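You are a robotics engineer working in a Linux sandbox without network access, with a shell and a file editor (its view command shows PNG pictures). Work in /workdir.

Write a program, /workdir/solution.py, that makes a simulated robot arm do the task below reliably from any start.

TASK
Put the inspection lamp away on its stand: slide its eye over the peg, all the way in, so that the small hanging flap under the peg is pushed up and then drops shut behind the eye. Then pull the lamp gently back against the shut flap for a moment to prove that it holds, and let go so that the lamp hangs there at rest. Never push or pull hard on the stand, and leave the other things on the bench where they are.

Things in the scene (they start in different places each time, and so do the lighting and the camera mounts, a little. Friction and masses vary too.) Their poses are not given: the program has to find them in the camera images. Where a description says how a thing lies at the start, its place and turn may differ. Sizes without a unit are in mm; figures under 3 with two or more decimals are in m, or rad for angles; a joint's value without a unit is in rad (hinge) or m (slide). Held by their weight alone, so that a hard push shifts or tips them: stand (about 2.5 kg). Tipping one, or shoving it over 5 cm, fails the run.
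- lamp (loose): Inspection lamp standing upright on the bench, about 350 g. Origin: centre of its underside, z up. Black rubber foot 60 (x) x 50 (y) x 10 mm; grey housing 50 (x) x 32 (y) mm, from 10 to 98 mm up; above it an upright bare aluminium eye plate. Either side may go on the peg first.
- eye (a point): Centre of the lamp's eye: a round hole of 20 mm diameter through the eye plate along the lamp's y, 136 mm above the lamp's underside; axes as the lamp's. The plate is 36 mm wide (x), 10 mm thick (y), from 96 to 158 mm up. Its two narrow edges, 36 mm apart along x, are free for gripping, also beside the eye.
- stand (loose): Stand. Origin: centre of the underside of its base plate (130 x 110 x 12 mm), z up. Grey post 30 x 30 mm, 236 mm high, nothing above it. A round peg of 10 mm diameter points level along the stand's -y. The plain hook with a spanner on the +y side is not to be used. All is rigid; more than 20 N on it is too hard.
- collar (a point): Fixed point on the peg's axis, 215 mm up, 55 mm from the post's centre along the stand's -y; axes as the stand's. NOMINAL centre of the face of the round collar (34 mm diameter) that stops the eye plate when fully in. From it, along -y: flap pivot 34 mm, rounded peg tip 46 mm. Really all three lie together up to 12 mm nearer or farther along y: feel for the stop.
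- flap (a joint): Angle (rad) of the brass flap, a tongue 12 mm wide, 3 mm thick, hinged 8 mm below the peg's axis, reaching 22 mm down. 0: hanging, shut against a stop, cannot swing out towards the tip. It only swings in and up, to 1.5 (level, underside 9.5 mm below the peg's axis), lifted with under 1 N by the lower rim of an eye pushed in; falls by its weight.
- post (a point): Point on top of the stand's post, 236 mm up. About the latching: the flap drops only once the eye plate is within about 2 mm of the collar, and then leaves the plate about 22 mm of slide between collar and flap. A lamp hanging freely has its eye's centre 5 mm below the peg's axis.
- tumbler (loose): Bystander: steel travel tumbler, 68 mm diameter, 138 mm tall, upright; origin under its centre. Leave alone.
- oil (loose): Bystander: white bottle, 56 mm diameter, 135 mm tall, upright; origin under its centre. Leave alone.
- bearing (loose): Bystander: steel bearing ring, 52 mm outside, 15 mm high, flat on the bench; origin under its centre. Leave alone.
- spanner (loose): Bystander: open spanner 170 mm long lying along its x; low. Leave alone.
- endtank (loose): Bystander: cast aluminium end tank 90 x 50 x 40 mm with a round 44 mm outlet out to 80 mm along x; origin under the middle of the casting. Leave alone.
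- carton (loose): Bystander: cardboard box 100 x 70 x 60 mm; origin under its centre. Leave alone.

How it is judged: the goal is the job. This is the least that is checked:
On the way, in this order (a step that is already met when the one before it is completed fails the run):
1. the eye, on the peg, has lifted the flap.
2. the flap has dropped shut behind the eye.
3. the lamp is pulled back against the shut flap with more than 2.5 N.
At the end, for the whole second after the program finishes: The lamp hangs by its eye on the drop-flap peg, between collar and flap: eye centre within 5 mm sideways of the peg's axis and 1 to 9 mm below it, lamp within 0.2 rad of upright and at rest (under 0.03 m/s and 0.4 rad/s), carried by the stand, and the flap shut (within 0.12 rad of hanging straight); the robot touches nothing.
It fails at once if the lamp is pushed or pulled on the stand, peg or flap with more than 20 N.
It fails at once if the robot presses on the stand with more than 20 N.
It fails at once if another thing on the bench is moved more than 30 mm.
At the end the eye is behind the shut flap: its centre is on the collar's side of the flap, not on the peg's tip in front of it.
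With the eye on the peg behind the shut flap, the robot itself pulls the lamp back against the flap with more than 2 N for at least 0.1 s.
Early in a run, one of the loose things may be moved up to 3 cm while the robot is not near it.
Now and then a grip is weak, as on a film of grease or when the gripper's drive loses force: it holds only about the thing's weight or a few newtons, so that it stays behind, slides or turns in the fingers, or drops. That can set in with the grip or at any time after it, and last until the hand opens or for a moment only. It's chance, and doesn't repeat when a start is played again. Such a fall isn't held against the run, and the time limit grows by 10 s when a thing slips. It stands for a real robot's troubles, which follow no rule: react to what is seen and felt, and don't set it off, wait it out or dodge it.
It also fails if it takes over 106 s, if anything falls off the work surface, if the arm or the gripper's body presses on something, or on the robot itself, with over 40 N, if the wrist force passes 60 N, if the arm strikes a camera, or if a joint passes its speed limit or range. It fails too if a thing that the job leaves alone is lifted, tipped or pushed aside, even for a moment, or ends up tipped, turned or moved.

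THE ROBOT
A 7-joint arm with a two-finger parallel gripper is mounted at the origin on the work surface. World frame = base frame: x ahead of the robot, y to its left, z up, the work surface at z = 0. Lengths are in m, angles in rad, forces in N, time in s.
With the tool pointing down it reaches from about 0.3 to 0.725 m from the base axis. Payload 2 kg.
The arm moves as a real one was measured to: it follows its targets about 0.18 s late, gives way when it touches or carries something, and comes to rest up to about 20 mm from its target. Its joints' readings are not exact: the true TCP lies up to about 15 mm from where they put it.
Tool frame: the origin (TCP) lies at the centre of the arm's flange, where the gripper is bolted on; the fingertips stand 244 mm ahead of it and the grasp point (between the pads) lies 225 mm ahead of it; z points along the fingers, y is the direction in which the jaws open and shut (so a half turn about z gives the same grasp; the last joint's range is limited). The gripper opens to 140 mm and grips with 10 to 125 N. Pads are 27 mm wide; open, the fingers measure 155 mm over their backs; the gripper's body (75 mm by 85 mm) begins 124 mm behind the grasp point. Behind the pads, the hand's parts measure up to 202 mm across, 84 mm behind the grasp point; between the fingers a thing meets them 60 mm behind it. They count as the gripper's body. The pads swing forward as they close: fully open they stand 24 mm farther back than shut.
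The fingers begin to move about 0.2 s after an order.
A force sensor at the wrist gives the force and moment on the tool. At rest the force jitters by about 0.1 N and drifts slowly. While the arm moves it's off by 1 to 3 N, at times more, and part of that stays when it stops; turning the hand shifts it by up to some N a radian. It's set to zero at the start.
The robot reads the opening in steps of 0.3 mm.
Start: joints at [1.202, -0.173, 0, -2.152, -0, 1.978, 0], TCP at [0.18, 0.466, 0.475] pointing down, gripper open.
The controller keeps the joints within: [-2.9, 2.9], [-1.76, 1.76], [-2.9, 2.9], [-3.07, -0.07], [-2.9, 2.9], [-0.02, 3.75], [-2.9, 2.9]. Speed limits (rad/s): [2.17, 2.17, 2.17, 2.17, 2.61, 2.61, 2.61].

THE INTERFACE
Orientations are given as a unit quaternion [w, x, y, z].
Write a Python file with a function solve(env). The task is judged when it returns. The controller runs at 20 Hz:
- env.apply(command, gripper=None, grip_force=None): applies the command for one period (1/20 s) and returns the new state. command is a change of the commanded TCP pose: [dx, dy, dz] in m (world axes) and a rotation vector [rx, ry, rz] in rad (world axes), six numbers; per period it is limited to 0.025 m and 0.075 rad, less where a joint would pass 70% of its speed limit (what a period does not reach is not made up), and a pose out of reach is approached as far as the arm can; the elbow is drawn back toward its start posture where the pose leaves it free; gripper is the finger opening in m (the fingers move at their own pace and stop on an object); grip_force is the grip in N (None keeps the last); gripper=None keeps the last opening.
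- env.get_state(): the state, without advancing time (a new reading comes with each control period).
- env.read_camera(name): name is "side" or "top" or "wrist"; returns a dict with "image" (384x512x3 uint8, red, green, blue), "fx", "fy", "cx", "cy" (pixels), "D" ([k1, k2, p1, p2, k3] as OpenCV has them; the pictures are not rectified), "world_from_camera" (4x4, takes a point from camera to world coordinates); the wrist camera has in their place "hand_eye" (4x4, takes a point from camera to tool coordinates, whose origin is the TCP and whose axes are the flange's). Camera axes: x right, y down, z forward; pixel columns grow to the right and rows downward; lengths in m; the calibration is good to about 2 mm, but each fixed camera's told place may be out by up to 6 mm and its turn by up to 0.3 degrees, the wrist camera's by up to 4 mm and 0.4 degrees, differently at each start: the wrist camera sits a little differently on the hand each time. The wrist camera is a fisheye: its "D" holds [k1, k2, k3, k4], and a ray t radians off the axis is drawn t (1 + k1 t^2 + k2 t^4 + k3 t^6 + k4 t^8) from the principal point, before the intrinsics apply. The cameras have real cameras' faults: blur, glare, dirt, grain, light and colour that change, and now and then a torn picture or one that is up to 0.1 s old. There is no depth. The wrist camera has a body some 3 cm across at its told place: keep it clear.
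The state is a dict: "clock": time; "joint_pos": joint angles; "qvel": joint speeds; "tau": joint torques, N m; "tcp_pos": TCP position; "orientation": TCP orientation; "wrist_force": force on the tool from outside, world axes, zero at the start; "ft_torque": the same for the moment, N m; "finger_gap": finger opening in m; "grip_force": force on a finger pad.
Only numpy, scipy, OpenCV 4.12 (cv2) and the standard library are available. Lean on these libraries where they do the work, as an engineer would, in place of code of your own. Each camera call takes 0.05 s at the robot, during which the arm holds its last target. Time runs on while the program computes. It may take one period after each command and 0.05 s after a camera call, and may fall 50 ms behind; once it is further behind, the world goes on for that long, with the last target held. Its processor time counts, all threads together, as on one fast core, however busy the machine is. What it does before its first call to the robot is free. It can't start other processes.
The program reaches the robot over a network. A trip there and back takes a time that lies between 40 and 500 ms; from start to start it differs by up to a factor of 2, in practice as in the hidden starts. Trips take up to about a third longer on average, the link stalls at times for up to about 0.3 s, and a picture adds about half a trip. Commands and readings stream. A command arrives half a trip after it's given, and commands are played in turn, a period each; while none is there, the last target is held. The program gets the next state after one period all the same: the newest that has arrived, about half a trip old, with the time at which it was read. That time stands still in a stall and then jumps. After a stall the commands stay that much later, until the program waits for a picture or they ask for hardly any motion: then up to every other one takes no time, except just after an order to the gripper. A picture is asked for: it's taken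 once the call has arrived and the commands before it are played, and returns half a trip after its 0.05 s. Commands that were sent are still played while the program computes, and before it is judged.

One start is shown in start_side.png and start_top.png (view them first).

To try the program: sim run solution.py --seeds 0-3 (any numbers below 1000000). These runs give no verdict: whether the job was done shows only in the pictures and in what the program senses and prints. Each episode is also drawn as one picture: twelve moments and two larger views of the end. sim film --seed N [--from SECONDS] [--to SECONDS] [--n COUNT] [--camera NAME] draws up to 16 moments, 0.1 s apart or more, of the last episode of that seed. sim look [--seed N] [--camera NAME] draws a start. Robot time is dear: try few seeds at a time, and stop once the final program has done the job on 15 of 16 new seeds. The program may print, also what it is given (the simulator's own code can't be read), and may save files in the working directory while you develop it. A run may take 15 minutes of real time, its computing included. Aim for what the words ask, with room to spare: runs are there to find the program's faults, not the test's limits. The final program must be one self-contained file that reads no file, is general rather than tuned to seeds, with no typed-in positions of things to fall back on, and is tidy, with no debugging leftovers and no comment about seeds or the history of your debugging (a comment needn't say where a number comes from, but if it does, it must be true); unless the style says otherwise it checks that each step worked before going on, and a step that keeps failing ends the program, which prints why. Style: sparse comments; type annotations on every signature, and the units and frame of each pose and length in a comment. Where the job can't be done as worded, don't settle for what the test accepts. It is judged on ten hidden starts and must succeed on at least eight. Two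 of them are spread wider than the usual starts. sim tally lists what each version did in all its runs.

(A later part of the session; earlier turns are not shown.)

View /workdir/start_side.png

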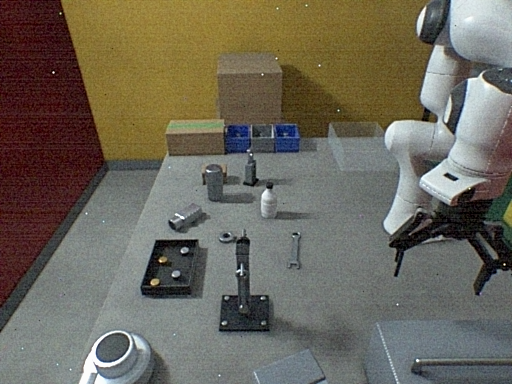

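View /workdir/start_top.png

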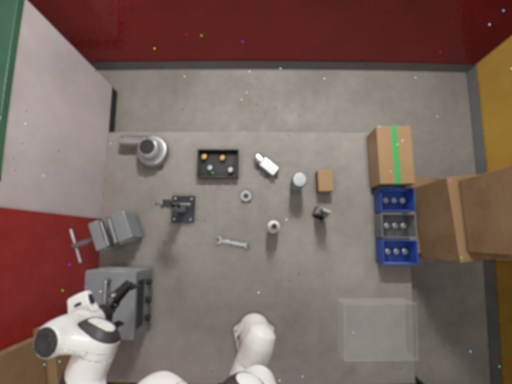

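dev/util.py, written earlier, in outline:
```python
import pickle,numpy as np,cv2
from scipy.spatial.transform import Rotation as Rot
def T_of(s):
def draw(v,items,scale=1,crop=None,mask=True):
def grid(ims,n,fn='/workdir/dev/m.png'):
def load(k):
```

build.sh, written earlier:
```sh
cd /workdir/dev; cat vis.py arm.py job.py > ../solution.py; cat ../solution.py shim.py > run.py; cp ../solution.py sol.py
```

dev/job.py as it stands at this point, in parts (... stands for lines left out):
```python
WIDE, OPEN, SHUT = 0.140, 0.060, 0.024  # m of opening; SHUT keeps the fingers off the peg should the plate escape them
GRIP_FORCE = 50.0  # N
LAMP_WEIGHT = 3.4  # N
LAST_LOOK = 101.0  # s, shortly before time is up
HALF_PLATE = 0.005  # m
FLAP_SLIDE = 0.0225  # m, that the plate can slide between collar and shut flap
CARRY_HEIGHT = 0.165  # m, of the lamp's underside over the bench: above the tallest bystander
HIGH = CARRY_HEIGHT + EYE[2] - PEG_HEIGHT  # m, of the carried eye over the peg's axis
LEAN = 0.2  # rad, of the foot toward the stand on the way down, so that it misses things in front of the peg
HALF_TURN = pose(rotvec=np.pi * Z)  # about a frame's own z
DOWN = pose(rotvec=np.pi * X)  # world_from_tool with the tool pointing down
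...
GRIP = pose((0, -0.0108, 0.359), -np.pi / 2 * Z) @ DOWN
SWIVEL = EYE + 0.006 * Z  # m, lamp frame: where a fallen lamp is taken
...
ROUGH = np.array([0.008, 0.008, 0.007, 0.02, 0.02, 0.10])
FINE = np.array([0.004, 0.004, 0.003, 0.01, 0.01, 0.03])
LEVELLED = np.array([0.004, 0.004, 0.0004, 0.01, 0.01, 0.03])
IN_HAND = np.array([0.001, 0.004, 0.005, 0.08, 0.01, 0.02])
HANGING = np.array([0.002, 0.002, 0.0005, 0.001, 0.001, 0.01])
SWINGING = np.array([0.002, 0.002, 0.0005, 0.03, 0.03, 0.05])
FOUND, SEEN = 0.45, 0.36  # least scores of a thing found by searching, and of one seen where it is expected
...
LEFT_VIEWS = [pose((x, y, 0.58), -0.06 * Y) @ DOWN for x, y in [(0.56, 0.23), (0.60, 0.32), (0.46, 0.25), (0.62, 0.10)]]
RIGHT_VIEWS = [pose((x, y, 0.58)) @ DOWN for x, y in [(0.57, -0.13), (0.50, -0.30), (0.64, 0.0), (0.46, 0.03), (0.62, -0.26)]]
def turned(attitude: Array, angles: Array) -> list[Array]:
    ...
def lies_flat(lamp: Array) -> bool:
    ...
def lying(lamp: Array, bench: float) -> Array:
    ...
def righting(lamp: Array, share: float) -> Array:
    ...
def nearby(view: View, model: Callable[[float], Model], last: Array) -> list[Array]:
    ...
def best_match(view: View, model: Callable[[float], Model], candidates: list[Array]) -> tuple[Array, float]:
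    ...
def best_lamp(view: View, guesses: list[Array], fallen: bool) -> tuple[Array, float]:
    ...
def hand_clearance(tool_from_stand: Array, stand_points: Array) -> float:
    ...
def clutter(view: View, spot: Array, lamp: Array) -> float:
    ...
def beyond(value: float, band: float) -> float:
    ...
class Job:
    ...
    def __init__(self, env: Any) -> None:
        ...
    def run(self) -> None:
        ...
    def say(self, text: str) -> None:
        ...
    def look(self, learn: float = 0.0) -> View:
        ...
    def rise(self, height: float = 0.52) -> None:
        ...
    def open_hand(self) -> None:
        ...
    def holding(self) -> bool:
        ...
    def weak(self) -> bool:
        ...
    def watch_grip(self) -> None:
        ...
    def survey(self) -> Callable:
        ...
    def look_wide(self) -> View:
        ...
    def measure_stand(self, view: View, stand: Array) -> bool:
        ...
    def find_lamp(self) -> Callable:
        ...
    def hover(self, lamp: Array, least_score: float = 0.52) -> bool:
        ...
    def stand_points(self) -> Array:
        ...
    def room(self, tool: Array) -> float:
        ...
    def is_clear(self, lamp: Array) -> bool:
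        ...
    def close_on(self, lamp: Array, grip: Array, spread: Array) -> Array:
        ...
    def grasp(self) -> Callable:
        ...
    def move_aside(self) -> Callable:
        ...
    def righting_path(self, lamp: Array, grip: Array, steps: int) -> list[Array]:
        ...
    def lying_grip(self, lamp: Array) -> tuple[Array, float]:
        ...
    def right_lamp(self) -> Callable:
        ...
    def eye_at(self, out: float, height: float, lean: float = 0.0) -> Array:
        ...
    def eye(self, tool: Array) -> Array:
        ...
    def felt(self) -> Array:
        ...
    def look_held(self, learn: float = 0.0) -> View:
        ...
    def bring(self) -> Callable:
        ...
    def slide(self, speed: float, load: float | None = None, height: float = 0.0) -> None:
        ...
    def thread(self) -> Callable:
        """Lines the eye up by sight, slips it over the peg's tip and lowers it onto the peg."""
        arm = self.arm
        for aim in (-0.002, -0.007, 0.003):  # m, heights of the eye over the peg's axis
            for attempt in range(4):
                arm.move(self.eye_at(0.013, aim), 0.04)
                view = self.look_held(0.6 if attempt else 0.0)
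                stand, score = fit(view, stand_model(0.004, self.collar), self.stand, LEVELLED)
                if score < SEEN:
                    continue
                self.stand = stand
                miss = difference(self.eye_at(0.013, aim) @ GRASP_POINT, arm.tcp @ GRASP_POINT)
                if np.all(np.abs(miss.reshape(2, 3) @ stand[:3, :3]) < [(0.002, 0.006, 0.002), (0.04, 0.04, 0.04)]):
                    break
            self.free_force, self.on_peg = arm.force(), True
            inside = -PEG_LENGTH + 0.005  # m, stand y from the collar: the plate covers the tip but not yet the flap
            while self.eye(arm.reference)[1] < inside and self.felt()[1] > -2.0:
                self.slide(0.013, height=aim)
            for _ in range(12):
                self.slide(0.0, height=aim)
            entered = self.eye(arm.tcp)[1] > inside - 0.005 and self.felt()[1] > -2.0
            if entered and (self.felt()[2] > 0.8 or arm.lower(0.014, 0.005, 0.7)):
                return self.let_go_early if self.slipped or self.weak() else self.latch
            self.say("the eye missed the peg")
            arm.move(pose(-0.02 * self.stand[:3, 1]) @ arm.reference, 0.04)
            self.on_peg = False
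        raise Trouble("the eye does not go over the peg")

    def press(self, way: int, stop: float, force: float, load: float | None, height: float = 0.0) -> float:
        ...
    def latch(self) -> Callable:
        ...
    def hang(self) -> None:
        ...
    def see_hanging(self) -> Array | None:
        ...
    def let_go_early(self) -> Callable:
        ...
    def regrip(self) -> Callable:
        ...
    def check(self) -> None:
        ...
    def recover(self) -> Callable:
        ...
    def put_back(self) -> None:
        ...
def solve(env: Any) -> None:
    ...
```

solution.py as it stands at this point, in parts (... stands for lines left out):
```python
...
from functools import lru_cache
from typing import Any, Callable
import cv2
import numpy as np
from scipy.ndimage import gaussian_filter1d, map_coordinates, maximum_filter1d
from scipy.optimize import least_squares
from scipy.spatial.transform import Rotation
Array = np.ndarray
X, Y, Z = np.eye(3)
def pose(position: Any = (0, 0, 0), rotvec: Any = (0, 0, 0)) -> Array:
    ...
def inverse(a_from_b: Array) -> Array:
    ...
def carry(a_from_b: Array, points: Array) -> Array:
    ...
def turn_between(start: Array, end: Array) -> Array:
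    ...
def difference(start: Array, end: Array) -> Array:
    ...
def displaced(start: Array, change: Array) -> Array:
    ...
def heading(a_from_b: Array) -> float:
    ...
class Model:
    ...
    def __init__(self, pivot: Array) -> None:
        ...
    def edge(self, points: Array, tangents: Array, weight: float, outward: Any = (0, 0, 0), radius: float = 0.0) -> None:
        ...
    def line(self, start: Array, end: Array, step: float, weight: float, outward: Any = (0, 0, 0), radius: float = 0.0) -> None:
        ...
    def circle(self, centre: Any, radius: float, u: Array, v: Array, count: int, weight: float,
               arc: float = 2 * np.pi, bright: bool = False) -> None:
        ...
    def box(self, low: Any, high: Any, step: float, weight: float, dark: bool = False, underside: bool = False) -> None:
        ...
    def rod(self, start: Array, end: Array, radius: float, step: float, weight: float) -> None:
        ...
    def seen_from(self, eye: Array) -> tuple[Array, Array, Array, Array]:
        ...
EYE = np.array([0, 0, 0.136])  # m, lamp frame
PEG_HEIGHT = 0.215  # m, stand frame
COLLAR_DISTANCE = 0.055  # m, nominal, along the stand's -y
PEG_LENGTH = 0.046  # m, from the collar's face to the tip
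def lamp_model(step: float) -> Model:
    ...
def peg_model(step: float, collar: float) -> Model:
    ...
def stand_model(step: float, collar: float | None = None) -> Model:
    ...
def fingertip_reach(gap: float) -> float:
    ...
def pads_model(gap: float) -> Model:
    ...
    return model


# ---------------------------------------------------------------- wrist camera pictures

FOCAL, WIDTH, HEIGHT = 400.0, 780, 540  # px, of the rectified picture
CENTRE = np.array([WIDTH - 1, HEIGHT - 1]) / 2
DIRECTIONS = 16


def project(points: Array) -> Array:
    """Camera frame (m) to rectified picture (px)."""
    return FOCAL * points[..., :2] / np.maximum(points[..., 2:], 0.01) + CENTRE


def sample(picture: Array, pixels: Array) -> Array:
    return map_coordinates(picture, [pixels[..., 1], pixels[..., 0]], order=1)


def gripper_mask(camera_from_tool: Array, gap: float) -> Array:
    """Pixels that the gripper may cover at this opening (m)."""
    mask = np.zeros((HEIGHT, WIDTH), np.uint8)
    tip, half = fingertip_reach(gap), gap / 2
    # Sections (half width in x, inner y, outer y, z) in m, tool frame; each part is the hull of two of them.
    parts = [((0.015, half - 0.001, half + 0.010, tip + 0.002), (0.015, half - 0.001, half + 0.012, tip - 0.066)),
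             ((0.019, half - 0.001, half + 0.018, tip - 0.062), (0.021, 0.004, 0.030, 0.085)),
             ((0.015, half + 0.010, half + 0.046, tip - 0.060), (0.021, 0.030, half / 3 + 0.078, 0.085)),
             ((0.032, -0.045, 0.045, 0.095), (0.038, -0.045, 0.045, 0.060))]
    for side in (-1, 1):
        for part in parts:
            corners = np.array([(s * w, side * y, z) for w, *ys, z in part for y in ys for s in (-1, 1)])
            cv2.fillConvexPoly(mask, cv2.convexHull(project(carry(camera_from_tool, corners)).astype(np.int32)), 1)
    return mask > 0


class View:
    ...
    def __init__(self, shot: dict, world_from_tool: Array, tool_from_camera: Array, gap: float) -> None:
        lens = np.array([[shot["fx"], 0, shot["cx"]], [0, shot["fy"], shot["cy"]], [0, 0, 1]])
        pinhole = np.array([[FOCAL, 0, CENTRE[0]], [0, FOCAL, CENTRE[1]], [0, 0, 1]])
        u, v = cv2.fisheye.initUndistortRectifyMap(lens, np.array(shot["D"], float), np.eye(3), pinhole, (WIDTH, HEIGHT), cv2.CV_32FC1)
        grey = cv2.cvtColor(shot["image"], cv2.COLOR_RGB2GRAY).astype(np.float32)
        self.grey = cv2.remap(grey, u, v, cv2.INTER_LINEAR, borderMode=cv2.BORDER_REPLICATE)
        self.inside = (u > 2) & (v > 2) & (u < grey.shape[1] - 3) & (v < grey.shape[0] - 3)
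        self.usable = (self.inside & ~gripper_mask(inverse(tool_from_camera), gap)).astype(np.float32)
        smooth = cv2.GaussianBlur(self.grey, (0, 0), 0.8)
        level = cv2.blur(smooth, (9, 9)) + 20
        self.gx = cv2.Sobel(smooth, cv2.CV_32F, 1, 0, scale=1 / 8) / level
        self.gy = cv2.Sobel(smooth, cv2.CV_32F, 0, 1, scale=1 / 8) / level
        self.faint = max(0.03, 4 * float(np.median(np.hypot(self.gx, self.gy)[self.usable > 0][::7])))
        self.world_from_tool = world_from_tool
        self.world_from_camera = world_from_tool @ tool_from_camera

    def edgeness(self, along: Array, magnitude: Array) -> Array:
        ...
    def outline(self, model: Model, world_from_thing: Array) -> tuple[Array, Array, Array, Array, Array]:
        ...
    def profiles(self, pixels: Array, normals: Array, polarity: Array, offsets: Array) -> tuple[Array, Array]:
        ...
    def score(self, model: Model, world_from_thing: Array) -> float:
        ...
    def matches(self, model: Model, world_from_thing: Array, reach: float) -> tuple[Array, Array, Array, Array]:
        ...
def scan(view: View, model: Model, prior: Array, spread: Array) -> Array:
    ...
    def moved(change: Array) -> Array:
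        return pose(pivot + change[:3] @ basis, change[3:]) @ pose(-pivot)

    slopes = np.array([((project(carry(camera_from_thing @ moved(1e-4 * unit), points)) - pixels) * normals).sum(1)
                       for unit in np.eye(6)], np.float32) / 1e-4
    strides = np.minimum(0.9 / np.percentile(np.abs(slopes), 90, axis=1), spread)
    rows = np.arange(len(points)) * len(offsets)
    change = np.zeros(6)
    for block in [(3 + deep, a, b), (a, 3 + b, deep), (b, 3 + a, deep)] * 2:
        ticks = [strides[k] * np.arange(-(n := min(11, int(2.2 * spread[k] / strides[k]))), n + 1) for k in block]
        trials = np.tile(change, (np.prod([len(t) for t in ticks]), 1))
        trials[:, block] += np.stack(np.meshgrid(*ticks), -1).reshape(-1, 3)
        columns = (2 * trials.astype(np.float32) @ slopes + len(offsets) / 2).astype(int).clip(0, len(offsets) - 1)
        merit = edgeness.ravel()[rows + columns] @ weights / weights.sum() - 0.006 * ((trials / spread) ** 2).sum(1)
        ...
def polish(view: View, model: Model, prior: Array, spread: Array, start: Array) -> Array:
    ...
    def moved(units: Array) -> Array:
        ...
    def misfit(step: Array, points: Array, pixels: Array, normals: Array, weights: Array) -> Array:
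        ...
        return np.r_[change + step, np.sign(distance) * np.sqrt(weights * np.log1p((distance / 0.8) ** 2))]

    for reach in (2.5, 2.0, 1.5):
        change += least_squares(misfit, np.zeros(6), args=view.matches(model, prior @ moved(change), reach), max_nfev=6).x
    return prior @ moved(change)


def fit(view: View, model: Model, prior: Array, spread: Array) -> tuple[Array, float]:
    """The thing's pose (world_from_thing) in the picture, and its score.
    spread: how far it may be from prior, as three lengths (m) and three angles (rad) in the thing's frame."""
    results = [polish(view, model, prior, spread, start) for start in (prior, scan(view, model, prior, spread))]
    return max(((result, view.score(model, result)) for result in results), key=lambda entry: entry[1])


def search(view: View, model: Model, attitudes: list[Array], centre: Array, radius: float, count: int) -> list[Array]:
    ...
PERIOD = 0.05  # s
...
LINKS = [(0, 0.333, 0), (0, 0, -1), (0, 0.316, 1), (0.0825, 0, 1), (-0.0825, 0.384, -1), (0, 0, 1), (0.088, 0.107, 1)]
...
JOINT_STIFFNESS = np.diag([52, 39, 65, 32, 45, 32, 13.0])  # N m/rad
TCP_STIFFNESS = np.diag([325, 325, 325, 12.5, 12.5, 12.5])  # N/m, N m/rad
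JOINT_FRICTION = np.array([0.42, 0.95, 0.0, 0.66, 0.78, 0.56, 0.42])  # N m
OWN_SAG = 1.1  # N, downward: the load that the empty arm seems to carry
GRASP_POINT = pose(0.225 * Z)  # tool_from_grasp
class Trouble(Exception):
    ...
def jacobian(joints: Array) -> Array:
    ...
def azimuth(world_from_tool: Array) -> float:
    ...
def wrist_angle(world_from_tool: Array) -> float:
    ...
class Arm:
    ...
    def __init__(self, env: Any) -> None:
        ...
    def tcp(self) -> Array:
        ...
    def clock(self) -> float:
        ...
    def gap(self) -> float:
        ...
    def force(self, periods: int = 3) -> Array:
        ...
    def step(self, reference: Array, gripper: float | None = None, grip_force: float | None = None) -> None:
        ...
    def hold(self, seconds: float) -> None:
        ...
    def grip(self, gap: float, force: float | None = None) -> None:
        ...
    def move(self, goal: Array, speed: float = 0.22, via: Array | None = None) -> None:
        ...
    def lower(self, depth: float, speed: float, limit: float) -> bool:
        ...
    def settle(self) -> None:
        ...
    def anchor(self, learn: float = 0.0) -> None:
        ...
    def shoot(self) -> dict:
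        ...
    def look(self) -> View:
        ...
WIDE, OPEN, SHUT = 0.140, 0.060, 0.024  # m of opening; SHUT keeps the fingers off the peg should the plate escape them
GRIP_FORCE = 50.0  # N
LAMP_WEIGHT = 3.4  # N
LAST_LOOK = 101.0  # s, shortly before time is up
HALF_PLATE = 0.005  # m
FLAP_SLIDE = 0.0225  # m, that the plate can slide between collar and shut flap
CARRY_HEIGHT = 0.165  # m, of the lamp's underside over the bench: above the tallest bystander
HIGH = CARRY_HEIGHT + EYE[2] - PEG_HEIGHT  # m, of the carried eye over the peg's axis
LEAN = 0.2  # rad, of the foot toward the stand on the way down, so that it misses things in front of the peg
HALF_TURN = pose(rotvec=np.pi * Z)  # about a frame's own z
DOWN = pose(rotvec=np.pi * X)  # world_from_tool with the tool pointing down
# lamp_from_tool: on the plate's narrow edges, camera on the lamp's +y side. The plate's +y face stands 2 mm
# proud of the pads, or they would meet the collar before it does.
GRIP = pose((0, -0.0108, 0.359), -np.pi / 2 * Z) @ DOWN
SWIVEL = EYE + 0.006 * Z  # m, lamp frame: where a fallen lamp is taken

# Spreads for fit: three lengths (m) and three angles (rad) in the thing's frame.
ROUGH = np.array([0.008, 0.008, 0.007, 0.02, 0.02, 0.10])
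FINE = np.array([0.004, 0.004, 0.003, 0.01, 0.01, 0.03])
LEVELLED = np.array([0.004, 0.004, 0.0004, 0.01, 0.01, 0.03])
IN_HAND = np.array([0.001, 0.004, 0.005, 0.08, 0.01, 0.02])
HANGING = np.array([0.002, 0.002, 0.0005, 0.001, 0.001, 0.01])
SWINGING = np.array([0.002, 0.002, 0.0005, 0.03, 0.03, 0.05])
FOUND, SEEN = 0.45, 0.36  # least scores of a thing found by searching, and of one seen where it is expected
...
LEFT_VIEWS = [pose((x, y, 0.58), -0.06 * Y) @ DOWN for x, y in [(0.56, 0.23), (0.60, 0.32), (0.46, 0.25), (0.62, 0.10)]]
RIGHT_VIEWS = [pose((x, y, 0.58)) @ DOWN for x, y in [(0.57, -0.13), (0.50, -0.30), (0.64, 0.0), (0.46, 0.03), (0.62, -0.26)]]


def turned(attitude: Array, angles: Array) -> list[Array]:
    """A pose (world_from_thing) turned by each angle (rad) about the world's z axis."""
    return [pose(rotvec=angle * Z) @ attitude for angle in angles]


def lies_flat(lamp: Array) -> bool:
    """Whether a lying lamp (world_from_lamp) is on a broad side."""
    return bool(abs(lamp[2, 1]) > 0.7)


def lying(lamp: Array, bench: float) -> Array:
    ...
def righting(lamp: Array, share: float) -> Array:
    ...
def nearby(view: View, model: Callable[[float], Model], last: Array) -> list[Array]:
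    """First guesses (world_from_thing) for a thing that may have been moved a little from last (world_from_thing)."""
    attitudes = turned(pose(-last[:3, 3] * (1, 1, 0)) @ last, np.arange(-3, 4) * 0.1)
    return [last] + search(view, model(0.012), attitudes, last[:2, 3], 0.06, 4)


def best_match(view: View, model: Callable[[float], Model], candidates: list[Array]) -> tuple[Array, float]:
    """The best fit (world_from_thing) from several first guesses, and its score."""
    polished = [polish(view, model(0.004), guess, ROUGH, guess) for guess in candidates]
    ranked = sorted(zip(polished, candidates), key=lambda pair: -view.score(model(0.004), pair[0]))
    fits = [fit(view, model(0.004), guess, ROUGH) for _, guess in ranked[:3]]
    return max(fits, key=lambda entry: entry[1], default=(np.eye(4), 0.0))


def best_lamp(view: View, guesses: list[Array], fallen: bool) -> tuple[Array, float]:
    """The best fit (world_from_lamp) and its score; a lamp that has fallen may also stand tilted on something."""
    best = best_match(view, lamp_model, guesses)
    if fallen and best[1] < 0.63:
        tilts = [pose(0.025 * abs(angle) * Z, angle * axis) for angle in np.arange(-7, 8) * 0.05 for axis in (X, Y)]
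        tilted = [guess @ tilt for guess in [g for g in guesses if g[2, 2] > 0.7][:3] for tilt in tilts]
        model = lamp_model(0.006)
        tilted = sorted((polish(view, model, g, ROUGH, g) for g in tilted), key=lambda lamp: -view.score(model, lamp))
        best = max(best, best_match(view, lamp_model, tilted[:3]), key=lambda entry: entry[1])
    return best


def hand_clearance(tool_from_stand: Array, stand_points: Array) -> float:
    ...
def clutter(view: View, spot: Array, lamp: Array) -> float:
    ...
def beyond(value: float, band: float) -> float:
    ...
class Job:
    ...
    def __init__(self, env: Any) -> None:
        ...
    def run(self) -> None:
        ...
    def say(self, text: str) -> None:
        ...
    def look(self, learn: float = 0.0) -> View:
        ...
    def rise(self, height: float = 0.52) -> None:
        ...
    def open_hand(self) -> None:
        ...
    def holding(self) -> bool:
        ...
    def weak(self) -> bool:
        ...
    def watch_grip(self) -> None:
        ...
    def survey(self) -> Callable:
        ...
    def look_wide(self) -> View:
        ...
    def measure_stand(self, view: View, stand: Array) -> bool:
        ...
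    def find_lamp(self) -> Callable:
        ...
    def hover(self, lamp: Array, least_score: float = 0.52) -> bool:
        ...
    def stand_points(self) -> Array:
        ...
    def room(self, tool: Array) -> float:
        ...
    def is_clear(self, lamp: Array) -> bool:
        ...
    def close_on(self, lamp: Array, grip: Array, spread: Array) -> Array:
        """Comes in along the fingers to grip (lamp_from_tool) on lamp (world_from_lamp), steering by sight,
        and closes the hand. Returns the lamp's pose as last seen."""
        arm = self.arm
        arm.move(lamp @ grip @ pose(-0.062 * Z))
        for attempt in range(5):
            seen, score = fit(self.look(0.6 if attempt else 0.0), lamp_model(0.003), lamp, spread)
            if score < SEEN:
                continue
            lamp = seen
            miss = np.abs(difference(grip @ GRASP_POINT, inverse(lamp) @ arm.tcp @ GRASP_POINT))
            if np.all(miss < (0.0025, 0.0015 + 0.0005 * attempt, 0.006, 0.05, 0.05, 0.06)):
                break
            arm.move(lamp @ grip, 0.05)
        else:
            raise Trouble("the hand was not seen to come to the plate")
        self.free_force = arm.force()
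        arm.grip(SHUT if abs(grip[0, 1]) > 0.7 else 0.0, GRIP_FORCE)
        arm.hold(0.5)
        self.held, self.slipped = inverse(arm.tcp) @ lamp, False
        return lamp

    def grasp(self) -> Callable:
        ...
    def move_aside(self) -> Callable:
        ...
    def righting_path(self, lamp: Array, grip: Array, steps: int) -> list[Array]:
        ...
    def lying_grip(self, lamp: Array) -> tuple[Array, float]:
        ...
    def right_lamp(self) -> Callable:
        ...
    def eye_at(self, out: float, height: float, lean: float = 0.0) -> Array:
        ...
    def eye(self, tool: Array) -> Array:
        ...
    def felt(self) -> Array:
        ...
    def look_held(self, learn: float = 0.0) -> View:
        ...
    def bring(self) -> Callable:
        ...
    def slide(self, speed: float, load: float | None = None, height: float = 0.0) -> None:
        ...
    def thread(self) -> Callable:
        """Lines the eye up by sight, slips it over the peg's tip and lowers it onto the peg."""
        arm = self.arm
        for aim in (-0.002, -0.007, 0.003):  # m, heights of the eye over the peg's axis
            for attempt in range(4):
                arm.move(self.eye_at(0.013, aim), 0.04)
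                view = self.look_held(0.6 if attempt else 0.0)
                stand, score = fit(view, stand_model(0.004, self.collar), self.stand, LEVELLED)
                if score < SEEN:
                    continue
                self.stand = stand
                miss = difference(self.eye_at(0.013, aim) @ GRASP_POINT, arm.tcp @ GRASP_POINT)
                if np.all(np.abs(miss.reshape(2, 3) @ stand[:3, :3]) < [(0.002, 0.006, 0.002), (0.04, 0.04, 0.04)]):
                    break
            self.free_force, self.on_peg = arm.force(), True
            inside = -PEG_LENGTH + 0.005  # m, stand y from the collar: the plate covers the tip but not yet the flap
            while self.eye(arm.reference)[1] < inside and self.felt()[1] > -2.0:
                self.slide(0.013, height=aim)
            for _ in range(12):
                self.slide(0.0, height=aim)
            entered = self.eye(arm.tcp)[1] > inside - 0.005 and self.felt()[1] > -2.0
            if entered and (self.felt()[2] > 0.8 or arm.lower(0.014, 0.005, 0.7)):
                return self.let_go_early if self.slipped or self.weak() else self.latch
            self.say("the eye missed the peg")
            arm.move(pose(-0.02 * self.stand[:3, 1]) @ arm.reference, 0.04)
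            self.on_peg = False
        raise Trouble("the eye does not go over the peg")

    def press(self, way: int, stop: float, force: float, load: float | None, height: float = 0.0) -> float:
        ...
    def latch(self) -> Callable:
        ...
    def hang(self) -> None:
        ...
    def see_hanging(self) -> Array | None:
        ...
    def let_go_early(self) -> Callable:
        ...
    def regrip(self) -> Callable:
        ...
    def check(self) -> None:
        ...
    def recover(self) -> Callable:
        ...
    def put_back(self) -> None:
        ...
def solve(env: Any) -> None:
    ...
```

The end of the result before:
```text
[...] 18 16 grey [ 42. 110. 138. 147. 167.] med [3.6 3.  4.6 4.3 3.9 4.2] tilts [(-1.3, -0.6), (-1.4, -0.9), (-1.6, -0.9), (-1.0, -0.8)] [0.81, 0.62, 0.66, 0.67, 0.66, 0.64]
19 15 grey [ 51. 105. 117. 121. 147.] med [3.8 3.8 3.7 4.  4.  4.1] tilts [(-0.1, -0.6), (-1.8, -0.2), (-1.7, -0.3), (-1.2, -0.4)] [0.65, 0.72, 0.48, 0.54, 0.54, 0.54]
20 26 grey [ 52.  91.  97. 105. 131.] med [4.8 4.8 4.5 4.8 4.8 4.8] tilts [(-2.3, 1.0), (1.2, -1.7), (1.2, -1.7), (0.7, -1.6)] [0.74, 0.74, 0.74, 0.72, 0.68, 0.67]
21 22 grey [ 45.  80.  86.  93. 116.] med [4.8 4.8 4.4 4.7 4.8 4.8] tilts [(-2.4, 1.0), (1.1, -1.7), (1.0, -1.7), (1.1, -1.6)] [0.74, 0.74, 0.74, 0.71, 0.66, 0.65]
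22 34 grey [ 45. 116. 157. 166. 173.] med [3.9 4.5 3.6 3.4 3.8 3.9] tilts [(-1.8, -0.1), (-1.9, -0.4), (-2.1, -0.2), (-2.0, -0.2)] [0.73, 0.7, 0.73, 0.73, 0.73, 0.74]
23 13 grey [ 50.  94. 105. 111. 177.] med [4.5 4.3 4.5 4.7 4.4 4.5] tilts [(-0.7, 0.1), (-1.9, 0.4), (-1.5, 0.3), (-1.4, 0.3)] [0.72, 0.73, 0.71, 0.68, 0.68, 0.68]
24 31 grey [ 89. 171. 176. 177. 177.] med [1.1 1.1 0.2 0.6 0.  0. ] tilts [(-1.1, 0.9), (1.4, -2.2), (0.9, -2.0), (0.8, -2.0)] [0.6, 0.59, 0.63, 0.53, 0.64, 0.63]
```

```bash
cd /workdir/dev; cat > noise.py <<'EOF'
from sol import *
from util import *
np.set_printoptions(suppress=True,precision=1,linewidth=200)
bins=np.array([40,60,80,100,120,140,150,160,165,170,174,178,200,256])
print(bins)
for k in (2,3,6,9,17,22,24):
    ev,V=load(k)
    g=np.concatenate([cv2.GaussianBlur(v.grey,(0,0),1)[v.usable>0] for v in V[1:9]]);m=np.concatenate([np.hypot(v.gx,v.gy)[v.usable>0] for v in V[1:9]])
    print(k,np.array([1e3*np.percentile(m[(g>=a)&(g<b)],25) if ((g>=a)&(g<b)).sum()>300 else np.nan for a,b in zip(bins,bins[1:])]),[v.image.max((0,1)).tolist() for v in V[1:3]])
EOF
python3 noise.py
cat > bench2.py <<'EOF'
import sys,sol
from sol import *
from util import *
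from multiprocessing import Pool
def regrad(v,mode):
    g=v.grey; floor=.03
    if mode[0]=='floor': floor=mode[1]
    if mode[0]=='eq':
        vals=np.sort(g[v.usable>0][::7]); u=np.unique(vals); cdf=np.interp(np.arange(256),u,np.linspace(0,1,len(u))) if 0 else np.searchsorted(vals,np.arange(256))/len(vals)
        slope=np.minimum(gaussian_filter1d(np.gradient(cdf),3)*mode[1],mode[2])+1
        g=np.interp(g,np.arange(256),np.cumsum(slope)).astype(np.float32)
    if mode[0]=='knee':
        top=np.percentile(g,99.9); top=max(top,177)+mode[1]
        x=np.minimum(g,top-mode[1])/top
        g=(top*x/(1-x**mode[2])**(1/mode[2])).astype(np.float32)
    smooth=cv2.GaussianBlur(g,(0,0),.8); level=cv2.blur(smooth,(9,9))+20
    v.gx=cv2.Sobel(smooth,cv2.CV_32F,1,0,scale=1/8)/level; v.gy=cv2.Sobel(smooth,cv2.CV_32F,0,1,scale=1/8)/level
    v.faint=max(floor,4*float(np.median(np.hypot(v.gx,v.gy)[v.usable>0][::7])))
MODES=[('floor',.03),('floor',.015),('floor',.008),('knee',3,4),('knee',2,2),('eq',100,4)]
def job(k):
    cv2.setNumThreads(1)
    ev,V=load(k);F={};st=''
    for e in ev:
        if e[0]=='j': st=e[1]
        if e[0]=='f' and e[2]==3 and st in('find_lamp','grasp','bring') and (e[1] not in F or e[4]>F[e[1]][1]): F[e[1]]=(e[3],e[4])
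    m=lamp_model(.004);out=[]
    idx=list(F)[1:6]
    for mode in MODES:
        row=[]
        for i in idx:
            v=V[i];regrad(v,mode);T=polish(v,m,F[i][0],FINE,F[i][0]);s=v.score(m,T);f=0
            for tilt,dy in [(t,0) for t in(-.14,-.11,-.08,-.05,.05,.09)]+[(0,.01),(0,-.01),(-.04,.006)]:
                g=T@pose(dy*Y,tilt*X);p=polish(v,m,g,FINE,g)
                if abs(carry(inverse(T)@p,EYE)[1])>.004: f=max(f,v.score(m,p))
            row.append((s,s-f))
        row=np.array(row);out.append(f'{row[:,0].mean():.2f} {row[:,1].min():+.2f}/{row[:,1].mean():+.2f}')
    return f'{k:2d} '+' | '.join(out)
if __name__=='__main__':
    print(MODES)
    for r in Pool(4).imap(job,[24,2,17,3,5,7,8,9,14,15,16,18,19,22,23,4]): print(r,flush=True)
EOF
OMP_NUM_THREADS=1 OPENBLAS_NUM_THREADS=1 python3 bench2.py
```

```text
[ 40  60  80 100 120 140 150 160 165 170 174 178 200 256]
2 [14.4 14.7  9.   6.3  7.1  8.   5.3  3.2  1.9  1.1  0.   nan  nan] [[177, 177, 177], [177, 177, 177]]
3 [ 6.4  3.9  3.2  2.6  2.4  2.8 19.4 12.4 14.9  5.2  0.3  nan  nan] [[177, 177, 177], [177, 177, 177]]
6 [30.4 20.4 14.2 11.   9.1  7.2  3.9  3.   2.2  1.6  0.6  nan  nan] [[177, 177, 177], [177, 177, 177]]
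9 [6.9 5.1 3.2 2.8 3.  2.9 3.9 4.2 5.8 3.5 0.  nan nan] [[177, 177, 177], [177, 177, 177]]
17 [17.3 15.5  7.3  4.3  3.9  3.3  1.7  1.4  1.1  0.7  0.   nan  nan] [[177, 177, 177], [177, 177, 177]]
22 [6.1 6.1 4.9 3.8 3.2 2.7 1.8 1.3 1.1 0.8 0.3 nan nan] [[177, 177, 177], [177, 177, 177]]
24 [20.9  8.8  8.   5.6  4.4  4.7  4.   2.6  1.7  0.9  0.   nan  nan] [[177, 177, 177], [177, 177, 177]]
[('floor', 0.03), ('floor', 0.015), ('floor', 0.008), ('knee', 3, 4), ('knee', 2, 2), ('eq', 100, 4)]
24 0.60 -0.08/-0.01 | 0.68 -0.10/-0.02 | 0.74 -0.10/-0.01 | 0.70 -0.04/+0.04 | 0.74 -0.03/+0.05 | 0.65 -0.05/+0.01
 2 0.61 -0.00/+0.03 | 0.70 -0.01/+0.03 | 0.77 -0.02/+0.03 | 0.74 +0.01/+0.06 | 0.73 +0.02/+0.06 | 0.68 +0.01/+0.05
17 0.74 +0.02/+0.08 | 0.81 +0.02/+0.08 | 0.85 +0.02/+0.07 | 0.78 +0.04/+0.09 | 0.73 +0.05/+0.09 | 0.77 +0.03/+0.09
 3 0.68 +0.05/+0.09 | 0.75 +0.05/+0.09 | 0.75 +0.05/+0.09 | 0.69 +0.05/+0.09 | 0.71 +0.05/+0.09 | 0.71 +0.05/+0.10
 5 0.70 -0.03/+0.02 | 0.76 -0.03/+0.02 | 0.76 -0.03/+0.02 | 0.70 -0.04/+0.03 | 0.66 -0.03/+0.04 | 0.67 -0.03/+0.02
 7 0.70 +0.03/+0.08 | 0.76 +0.02/+0.07 | 0.76 +0.02/+0.07 | 0.71 +0.03/+0.07 | 0.73 +0.03/+0.07 | 0.70 +0.03/+0.08
 8 0.72 +0.03/+0.07 | 0.80 +0.04/+0.08 | 0.80 +0.04/+0.08 | 0.74 +0.02/+0.08 | 0.73 +0.04/+0.10 | 0.71 +0.03/+0.09
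 9 0.69 +0.02/+0.12 | 0.75 +0.02/+0.11 | 0.75 +0.02/+0.11 | 0.71 +0.03/+0.13 | 0.71 +0.02/+0.13 | 0.66 +0.02/+0.12
14 0.68 +0.02/+0.07 | 0.77 +0.01/+0.06 | 0.79 +0.00/+0.06 | 0.75 +0.02/+0.07 | 0.75 +0.01/+0.07 | 0.74 +0.02/+0.06
15 0.64 +0.01/+0.09 | 0.72 +0.01/+0.08 | 0.72 +0.01/+0.08 | 0.66 +0.03/+0.10 | 0.68 +0.04/+0.10 | 0.63 +0.02/+0.09
16 0.71 +0.01/+0.05 | 0.78 +0.01/+0.05 | 0.78 +0.01/+0.05 | 0.73 +0.02/+0.06 | 0.68 +0.02/+0.07 | 0.69 +0.01/+0.07
18 0.65 +0.03/+0.06 | 0.72 +0.03/+0.07 | 0.72 +0.03/+0.07 | 0.66 +0.03/+0.07 | 0.65 +0.03/+0.07 | 0.65 +0.03/+0.07
19 0.56 +0.02/+0.07 | 0.67 +0.01/+0.07 | 0.67 +0.01/+0.07 | 0.60 +0.02/+0.09 | 0.64 +0.03/+0.09 | 0.59 -0.01/+0.05
22 0.72 +0.02/+0.05 | 0.80 +0.01/+0.05 | 0.80 +0.01/+0.05 | 0.74 +0.01/+0.04 | 0.71 -0.00/+0.04 | 0.75 +0.02/+0.05
23 0.70 +0.01/+0.04 | 0.77 +0.01/+0.05 | 0.77 +0.01/+0.05 | 0.70 +0.01/+0.05 | 0.72 +0.02/+0.05 | 0.69 +0.02/+0.06
 4 0.67 +0.02/+0.08 | 0.77 +0.02/+0.08 | 0.81 +0.02/+0.08 | 0.71 +0.04/+0.09 | 0.69 +0.04/+0.09 | 0.71 +0.03/+0.09
```

```bash
cd /workdir/dev; cp ../solution.py v15.py; cat > ed.py <<'EOF'
def sub(path, pairs):
    s=open(path).read()
    for a,b in pairs:
        assert s.count(a)==1,(a,s.count(a))
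        s=s.replace(a,b)
    open(path,'w').write(s)
EOF
python3 - <<'EOF'
from ed import sub
sub('vis.py',[
('DIRECTIONS = 16\n','DIRECTIONS = 16\nWHITE = 177.0  # grey level at which the camera saturates\nDOUBT = 0.006  # score that a pose loses per squared spread from where it is expected\n'),
('def gripper_mask(','''def stretch_highlights(grey: Array) -> Array:
    """Undoes the camera's squeeze of bright tones, which hides bare metal against a pale bench."""
    share = grey / (max(WHITE, grey.max()) + 3)
    return grey / (1 - share ** 4) ** 0.25


def gripper_mask('''),
('smooth = cv2.GaussianBlur(self.grey, (0, 0), 0.8)','smooth = cv2.GaussianBlur(stretch_highlights(self.grey), (0, 0), 0.8)'),
('- 0.006 * ((trials / spread) ** 2)','- DOUBT * ((trials / spread) ** 2)'),
('def fit(view','''def likelihood(view: View, model: Model, prior: Array, spread: Array, world_from_thing: Array) -> float:
    """A pose's score, less what its distance from prior (world_from_thing) costs."""
    pivot = pose(model.pivot)
    units = difference(pivot, inverse(prior) @ world_from_thing @ pivot) / spread
    return view.score(model, world_from_thing) - DOUBT * float(units @ units)


def fit(view'''),
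('''    return max(((result, view.score(model, result)) for result in results), key=lambda entry: entry[1])
''','''    best = max(results, key=lambda result: likelihood(view, model, prior, spread, result))
    return best, view.score(model, best)
'''),
])
sub('job.py',[
('stands 2 mm\n','stands 3 mm\n'),('-0.0108','-0.0113'),('miss < (0.0025, 0.0015 + 0.0005 * attempt,','miss < (0.0025, 0.0015 + 0.0003 * attempt,'),
('def lies_flat(','''def levelled(thing: Array) -> Array:
    """A nearly upright pose (world_from_thing) made upright, so that errors of tilt do not add up from fit to fit."""
    return pose(thing[:3, 3], heading(thing) * Z) if thing[2, 2] > np.cos(0.07) else thing


def lies_flat('''),
('''    attitudes = turned(pose(-last[:3, 3] * (1, 1, 0)) @ last''','''    last = levelled(last)
    attitudes = turned(pose(-last[:3, 3] * (1, 1, 0)) @ last'''),
('''    polished = [polish(view, model(0.004), guess, ROUGH, guess) for guess in candidates]
    ranked = sorted(zip(polished, candidates), key=lambda pair: -view.score(model(0.004), pair[0]))
    fits = [fit(view, model(0.004), guess, ROUGH) for _, guess in ranked[:3]]
    return max(fits, key=lambda entry: entry[1], default=(np.eye(4), 0.0))
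''','''    if not candidates:
        return np.eye(4), 0.0
    fine = model(0.004)
    ranked = sorted(candidates, key=lambda guess: -likelihood(view, fine, guess, ROUGH, polish(view, fine, guess, ROUGH, guess)))
    fits = [(guess, fit(view, fine, guess, ROUGH)[0]) for guess in ranked[:3]]
    best = max(fits, key=lambda pair: likelihood(view, fine, pair[0], ROUGH, pair[1]))[1]
    return best, view.score(fine, best)
'''),
('''        best = max(best, best_match(view, lamp_model, tilted[:3]), key=lambda entry: entry[1])
''','''        leaning = best_match(view, lamp_model, tilted[:3])
        # Tilted, the plate's edges can pass for the housing's, so a tilt has to win clearly.
        best = leaning if leaning[1] > best[1] + 0.10 else best
'''),
('''        for aim in (-0.002, -0.007, 0.003):  # m, heights of the eye over the peg's axis
''','''        # m: the eye's height over the peg's axis, and how far it goes on past the tip
        for aim, depth in ((-0.002, 0.005), (-0.006, 0.012), (0.003, 0.018)):
'''),
('''            inside = -PEG_LENGTH + 0.005  # m, stand y from the collar: the plate covers the tip but not yet the flap
''','''            inside = depth - PEG_LENGTH  # m, stand y from the collar
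'''),
])
EOF
grep -n "miss <" job.py
```

```text
294:            if np.all(miss < (0.0025, 0.0015 + 0.0003 * attempt, 0.006, 0.05, 0.05, 0.06)):
```

```bash
cd /workdir/dev; python3 - <<'EOF'
from ed import sub
sub('job.py',[('0.0003 * attempt','0.0004 * attempt'),
('''            arm.move(pose(-0.02 * self.stand[:3, 1]) @ arm.reference, 0.04)
''','''            arm.move(pose(-(0.015 + depth) * self.stand[:3, 1]) @ arm.reference, 0.04)
''')])
EOF
sh build.sh
cat > replay.py <<'EOF'
# refit every logged picture with the new code from the logged prior; rerun searches
from sol import *
from util import *
import sol,vis
from multiprocessing import Pool
np.set_printoptions(suppress=True,precision=1,linewidth=220)
def job(k):
    cv2.setNumThreads(1)
    ev,V=load(k);st='';F={};collar=.055;S={}
    for e in ev:
        if e[0]=='j': st=e[1]
        if e[0]=='f':
            D=F if e[2]==3 else None if e[6][1]==0 else S
            if D is not None and (e[1] not in D or e[4]>D[e[1]][1]): D[e[1]]=(e[3],e[4],st)
    out=f'{k}: '
    i=min(S);v=V[i];att=turned(np.eye(4),np.arange(-9,10)*.13)
    T,s=best_match(v,stand_model,search(v,stand_model(.012),att,v.world_from_tool[:2,3],.26,6))
    out+=f'S {S[i][1]:.2f}>{s:.2f} d{1e3*np.linalg.norm(carry(T,.215*Z)-carry(S[i][0],.215*Z)):.1f} '
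    stand=S[i][0];i=min(F);v=V[i];att=turned(np.eye(4),np.arange(12)*np.pi/12)
    g=search(v,lamp_model(.012),att,v.world_from_tool[:2,3]-(.04,0),.26,40)
    g=[x for x in g if np.any(np.abs((inverse(stand)@x)[:2,3])>(.075,.065))]
    T,s=best_lamp(v,g[:8],False)
    far=[x for x in g if np.linalg.norm((x-T)[:2,3])>.05][:6]
    out+=f'L {F[i][1]:.2f}>{s:.2f} d{1e3*np.linalg.norm(carry(T,EYE)-carry(F[i][0],EYE)):.1f} false {best_match(v,lamp_model,far)[1]:.2f} | hover'
    for j in list(F)[1:2]+([8] if k==24 else []):
      for fallen in (False,True):
        T,s=best_lamp(V[j],nearby(V[j],lamp_model,F[j][0] if (k,j)!=(24,8) else F[6][0]),fallen)
        out+=f' {F[j][1]:.2f}>{s:.2f} d{1e3*np.linalg.norm(carry(T,EYE)-carry(F[j][0],EYE)):.1f} t{np.arccos(T[2,2]):.3f};'
    out+=' | hand'
    for j in [j for j in F if F[j][2] in('bring','thread')][:4]:
        T,s=fit(V[j],lamp_model(.003),F[j][0],IN_HAND);out+=f' {F[j][1]:.2f}>{s:.2f} d{1e3*np.linalg.norm(carry(T,EYE)-carry(F[j][0],EYE)):.1f}'
    return out
if __name__=='__main__':
    for r in Pool(4).imap(job,[24,2,17,3,4,5,6,7,8,9,13,14,15,16,18,19,22,23]): print(r,flush=True)
EOF
OMP_NUM_THREADS=1 OPENBLAS_NUM_THREADS=1 python3 replay.py
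cat > t22.py <<'EOF'
from sol import *
from util import *
ev,V=load(22)
att=turned(np.eye(4),np.arange(12)*np.pi/12)
for side in (pose(rotvec=np.pi/2*X),pose(rotvec=np.pi/2*Y)): att+=turned(lying(side,0.0),np.arange(24)*np.pi/12)
st=[e[3]['stand'] for e in ev if e[0]=='j'][-1]
for i,v in enumerate(V):
    if 8<i<22 and v.world_from_tool[2,3]>.5:
        g=search(v,lamp_model(.012),att,v.world_from_tool[:2,3]-(.04,0),.26,40)
        g=[x for x in g if np.any(np.abs((inverse(st)@x)[:2,3])>(.075,.065))]
        a=best_lamp(v,g[:8],False);b=best_lamp(v,g[:8],True)
        print(i,round(v.t),[(np.round(1e3*T[:3,3]),round(np.arccos(T[2,2]),2),round(s,2)) for T,s in(a,b)])
EOF
python3 t22.py
```

```text
24: S 0.72>0.76 d0.2 L 0.60>0.73 d1.3 false 0.37 | hover 0.59>0.67 d0.6 t0.026; 0.59>0.67 d0.6 t0.026; 0.58>0.63 d11.2 t0.030; 0.58>0.63 d11.2 t0.030; | hand 0.57>0.63 d1.4 0.53>0.55 d2.1 0.48>0.54 d0.4 0.51>0.53 d2.0
2: S 0.68>0.77 d0.6 L 0.75>0.81 d0.2 false 0.39 | hover 0.61>0.73 d0.3 t0.029; 0.61>0.73 d0.3 t0.029; | hand 0.60>0.75 d2.1 0.53>0.65 d2.2 0.52>0.64 d1.4
17: S 0.66>0.71 d0.6 L 0.82>0.86 d1.9 false 0.34 | hover 0.73>0.78 d0.9 t0.011; 0.73>0.78 d0.9 t0.011; | hand 0.71>0.76 d0.1 0.64>0.66 d0.7 0.64>0.66 d0.7
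3: S 0.69>0.70 d0.9 L 0.69>0.70 d0.2 false 0.29 | hover 0.72>0.72 d1.0 t0.019; 0.72>0.72 d1.0 t0.019; | hand 0.68>0.69 d0.1 0.61>0.62 d0.1 0.62>0.63 d0.4
4: S 0.69>0.72 d1.2 L 0.68>0.71 d3.2 false 0.36 | hover 0.69>0.73 d1.4 t0.019; 0.69>0.73 d1.4 t0.019; | hand 0.64>0.69 d0.5 0.61>0.62 d0.2 0.62>0.63 d0.2 0.63>0.65 d0.1
5: S 0.71>0.70 d0.1 L 0.67>0.65 d2.9 false 0.45 | hover 0.73>0.75 d0.8 t0.024; 0.73>0.75 d0.8 t0.024; | hand 0.68>0.66 d0.5 0.63>0.62 d1.0
6: S 0.64>0.56 d1.4 L 0.73>0.67 d1.1 false 0.00 | hover 0.68>0.63 d0.6 t0.025; 0.68>0.63 d0.6 t0.025; | hand 0.70>0.65 d1.0 0.64>0.58 d0.5
7: S 0.75>0.72 d2.5 L 0.74>0.74 d1.0 false 0.39 | hover 0.74>0.75 d1.6 t0.019; 0.74>0.75 d1.6 t0.019; | hand
8: S 0.74>0.75 d0.0 L 0.76>0.78 d0.2 false 0.36 | hover 0.73>0.74 d0.9 t0.017; 0.73>0.74 d0.9 t0.017; | hand 0.71>0.74 d0.5 0.65>0.66 d0.6
9: S 0.61>0.61 d1.7 L 0.75>0.76 d1.0 false 0.33 | hover 0.74>0.75 d4.0 t0.017; 0.74>0.75 d4.0 t0.017; | hand 0.69>0.70 d0.1 0.69>0.70 d0.1 0.65>0.66 d0.2 0.64>0.66 d0.1
13: S 0.77>0.80 d0.6 L 0.45>0.57 d1.1 false 0.35 | hover 0.67>0.70 d0.9 t0.015; 0.67>0.70 d0.9 t0.015; | hand 0.67>0.70 d0.3 0.65>0.67 d0.1 0.59>0.61 d0.2 0.60>0.62 d0.3
14: S 0.74>0.75 d3.1 L 0.60>0.68 d2.6 false 0.34 | hover 0.68>0.73 d1.7 t0.017; 0.68>0.73 d1.7 t0.017; | hand 0.65>0.74 d1.3 0.62>0.67 d1.4
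15: S 0.68>0.68 d14.4 L 0.70>0.73 d0.4 false 0.39 | hover 0.62>0.66 d1.3 t0.016; 0.62>0.66 d1.3 t0.016; | hand 0.69>0.71 d0.4 0.63>0.67 d0.8 0.64>0.66 d0.3 0.63>0.65 d0.2
16: S 0.75>0.77 d2.8 L 0.78>0.80 d1.1 false 0.38 | hover 0.73>0.74 d1.0 t0.021; 0.73>0.74 d1.0 t0.021; | hand 0.72>0.74 d0.6 0.66>0.67 d0.8
18: S 0.64>0.66 d0.2 L 0.81>0.83 d0.8 false 0.38 | hover 0.62>0.63 d0.4 t0.016; 0.62>0.63 d0.4 t0.016; | hand 0.68>0.71 d0.3 0.59>0.61 d0.3 0.59>0.61 d0.3 0.59>0.61 d0.3
19: S 0.66>0.67 d0.8 L 0.65>0.66 d2.3 false 0.29 | hover 0.72>0.73 d0.1 t0.019; 0.72>0.73 d0.1 t0.019; | hand 0.69>0.70 d0.1 0.65>0.66 d0.2 0.65>0.66 d0.2 0.65>0.66 d0.2
22: S 0.70>0.71 d0.6 L 0.73>0.74 d0.7 false 0.33 | hover 0.70>0.73 d1.0 t0.016; 0.70>0.73 d1.0 t0.016; | hand
23: S 0.69>0.67 d0.3 L 0.72>0.72 d0.2 false 0.43 | hover 0.73>0.73 d0.5 t0.019; 0.73>0.73 d0.5 t0.019; | hand 0.68>0.68 d0.4 0.57>0.57 d0.2 0.59>0.59 d0.2
9 30 [(array([566.,   4.,  26.]), np.float64(1.62), 0.55), (array([553., -14.,   1.]), np.float64(0.24), 0.81)]
10 34 [(array([515., -79.,  23.]), np.float64(1.64), 0.57), (array([552., -16.,  12.]), np.float64(0.23), 0.79)]
12 41 [(array([551., -13.,   0.]), np.float64(0.02), 0.61), (array([551., -13.,   5.]), np.float64(0.25), 0.82)]
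13 45 [(array([511., -68.,  33.]), np.float64(1.62), 0.52), (array([511., -68.,  33.]), np.float64(1.62), 0.52)]
14 48 [(array([571., -10.,  28.]), np.float64(1.63), 0.55), (array([550., -14.,   2.]), np.float64(0.25), 0.75)]
15 52 [(array([516., -82.,  23.]), np.float64(1.63), 0.56), (array([516., -82.,  23.]), np.float64(1.63), 0.56)]
16 55 [(array([ 446., -274.,   25.]), np.float64(1.61), 0.46), (array([ 446., -274.,   25.]), np.float64(1.61), 0.46)]
17 58 [(array([552., -17.,   3.]), np.float64(0.01), 0.59), (array([553., -16.,   4.]), np.float64(0.24), 0.72)]
18 62 [(array([519., -79.,  29.]), np.float64(1.61), 0.48), (array([519., -79.,  29.]), np.float64(1.61), 0.48)]
19 65 [(array([567.,  -0.,  38.]), np.float64(1.63), 0.46), (array([567.,  -0.,  38.]), np.float64(1.63), 0.46)]
20 68 [(array([551., -54.,   2.]), np.float64(0.0), 0.52), (array([551., -54.,   2.]), np.float64(0.0), 0.52)]
21 72 [(array([514., -77.,  26.]), np.float64(1.64), 0.56), (array([553., -14.,  -0.]), np.float64(0.25), 0.8)]
```

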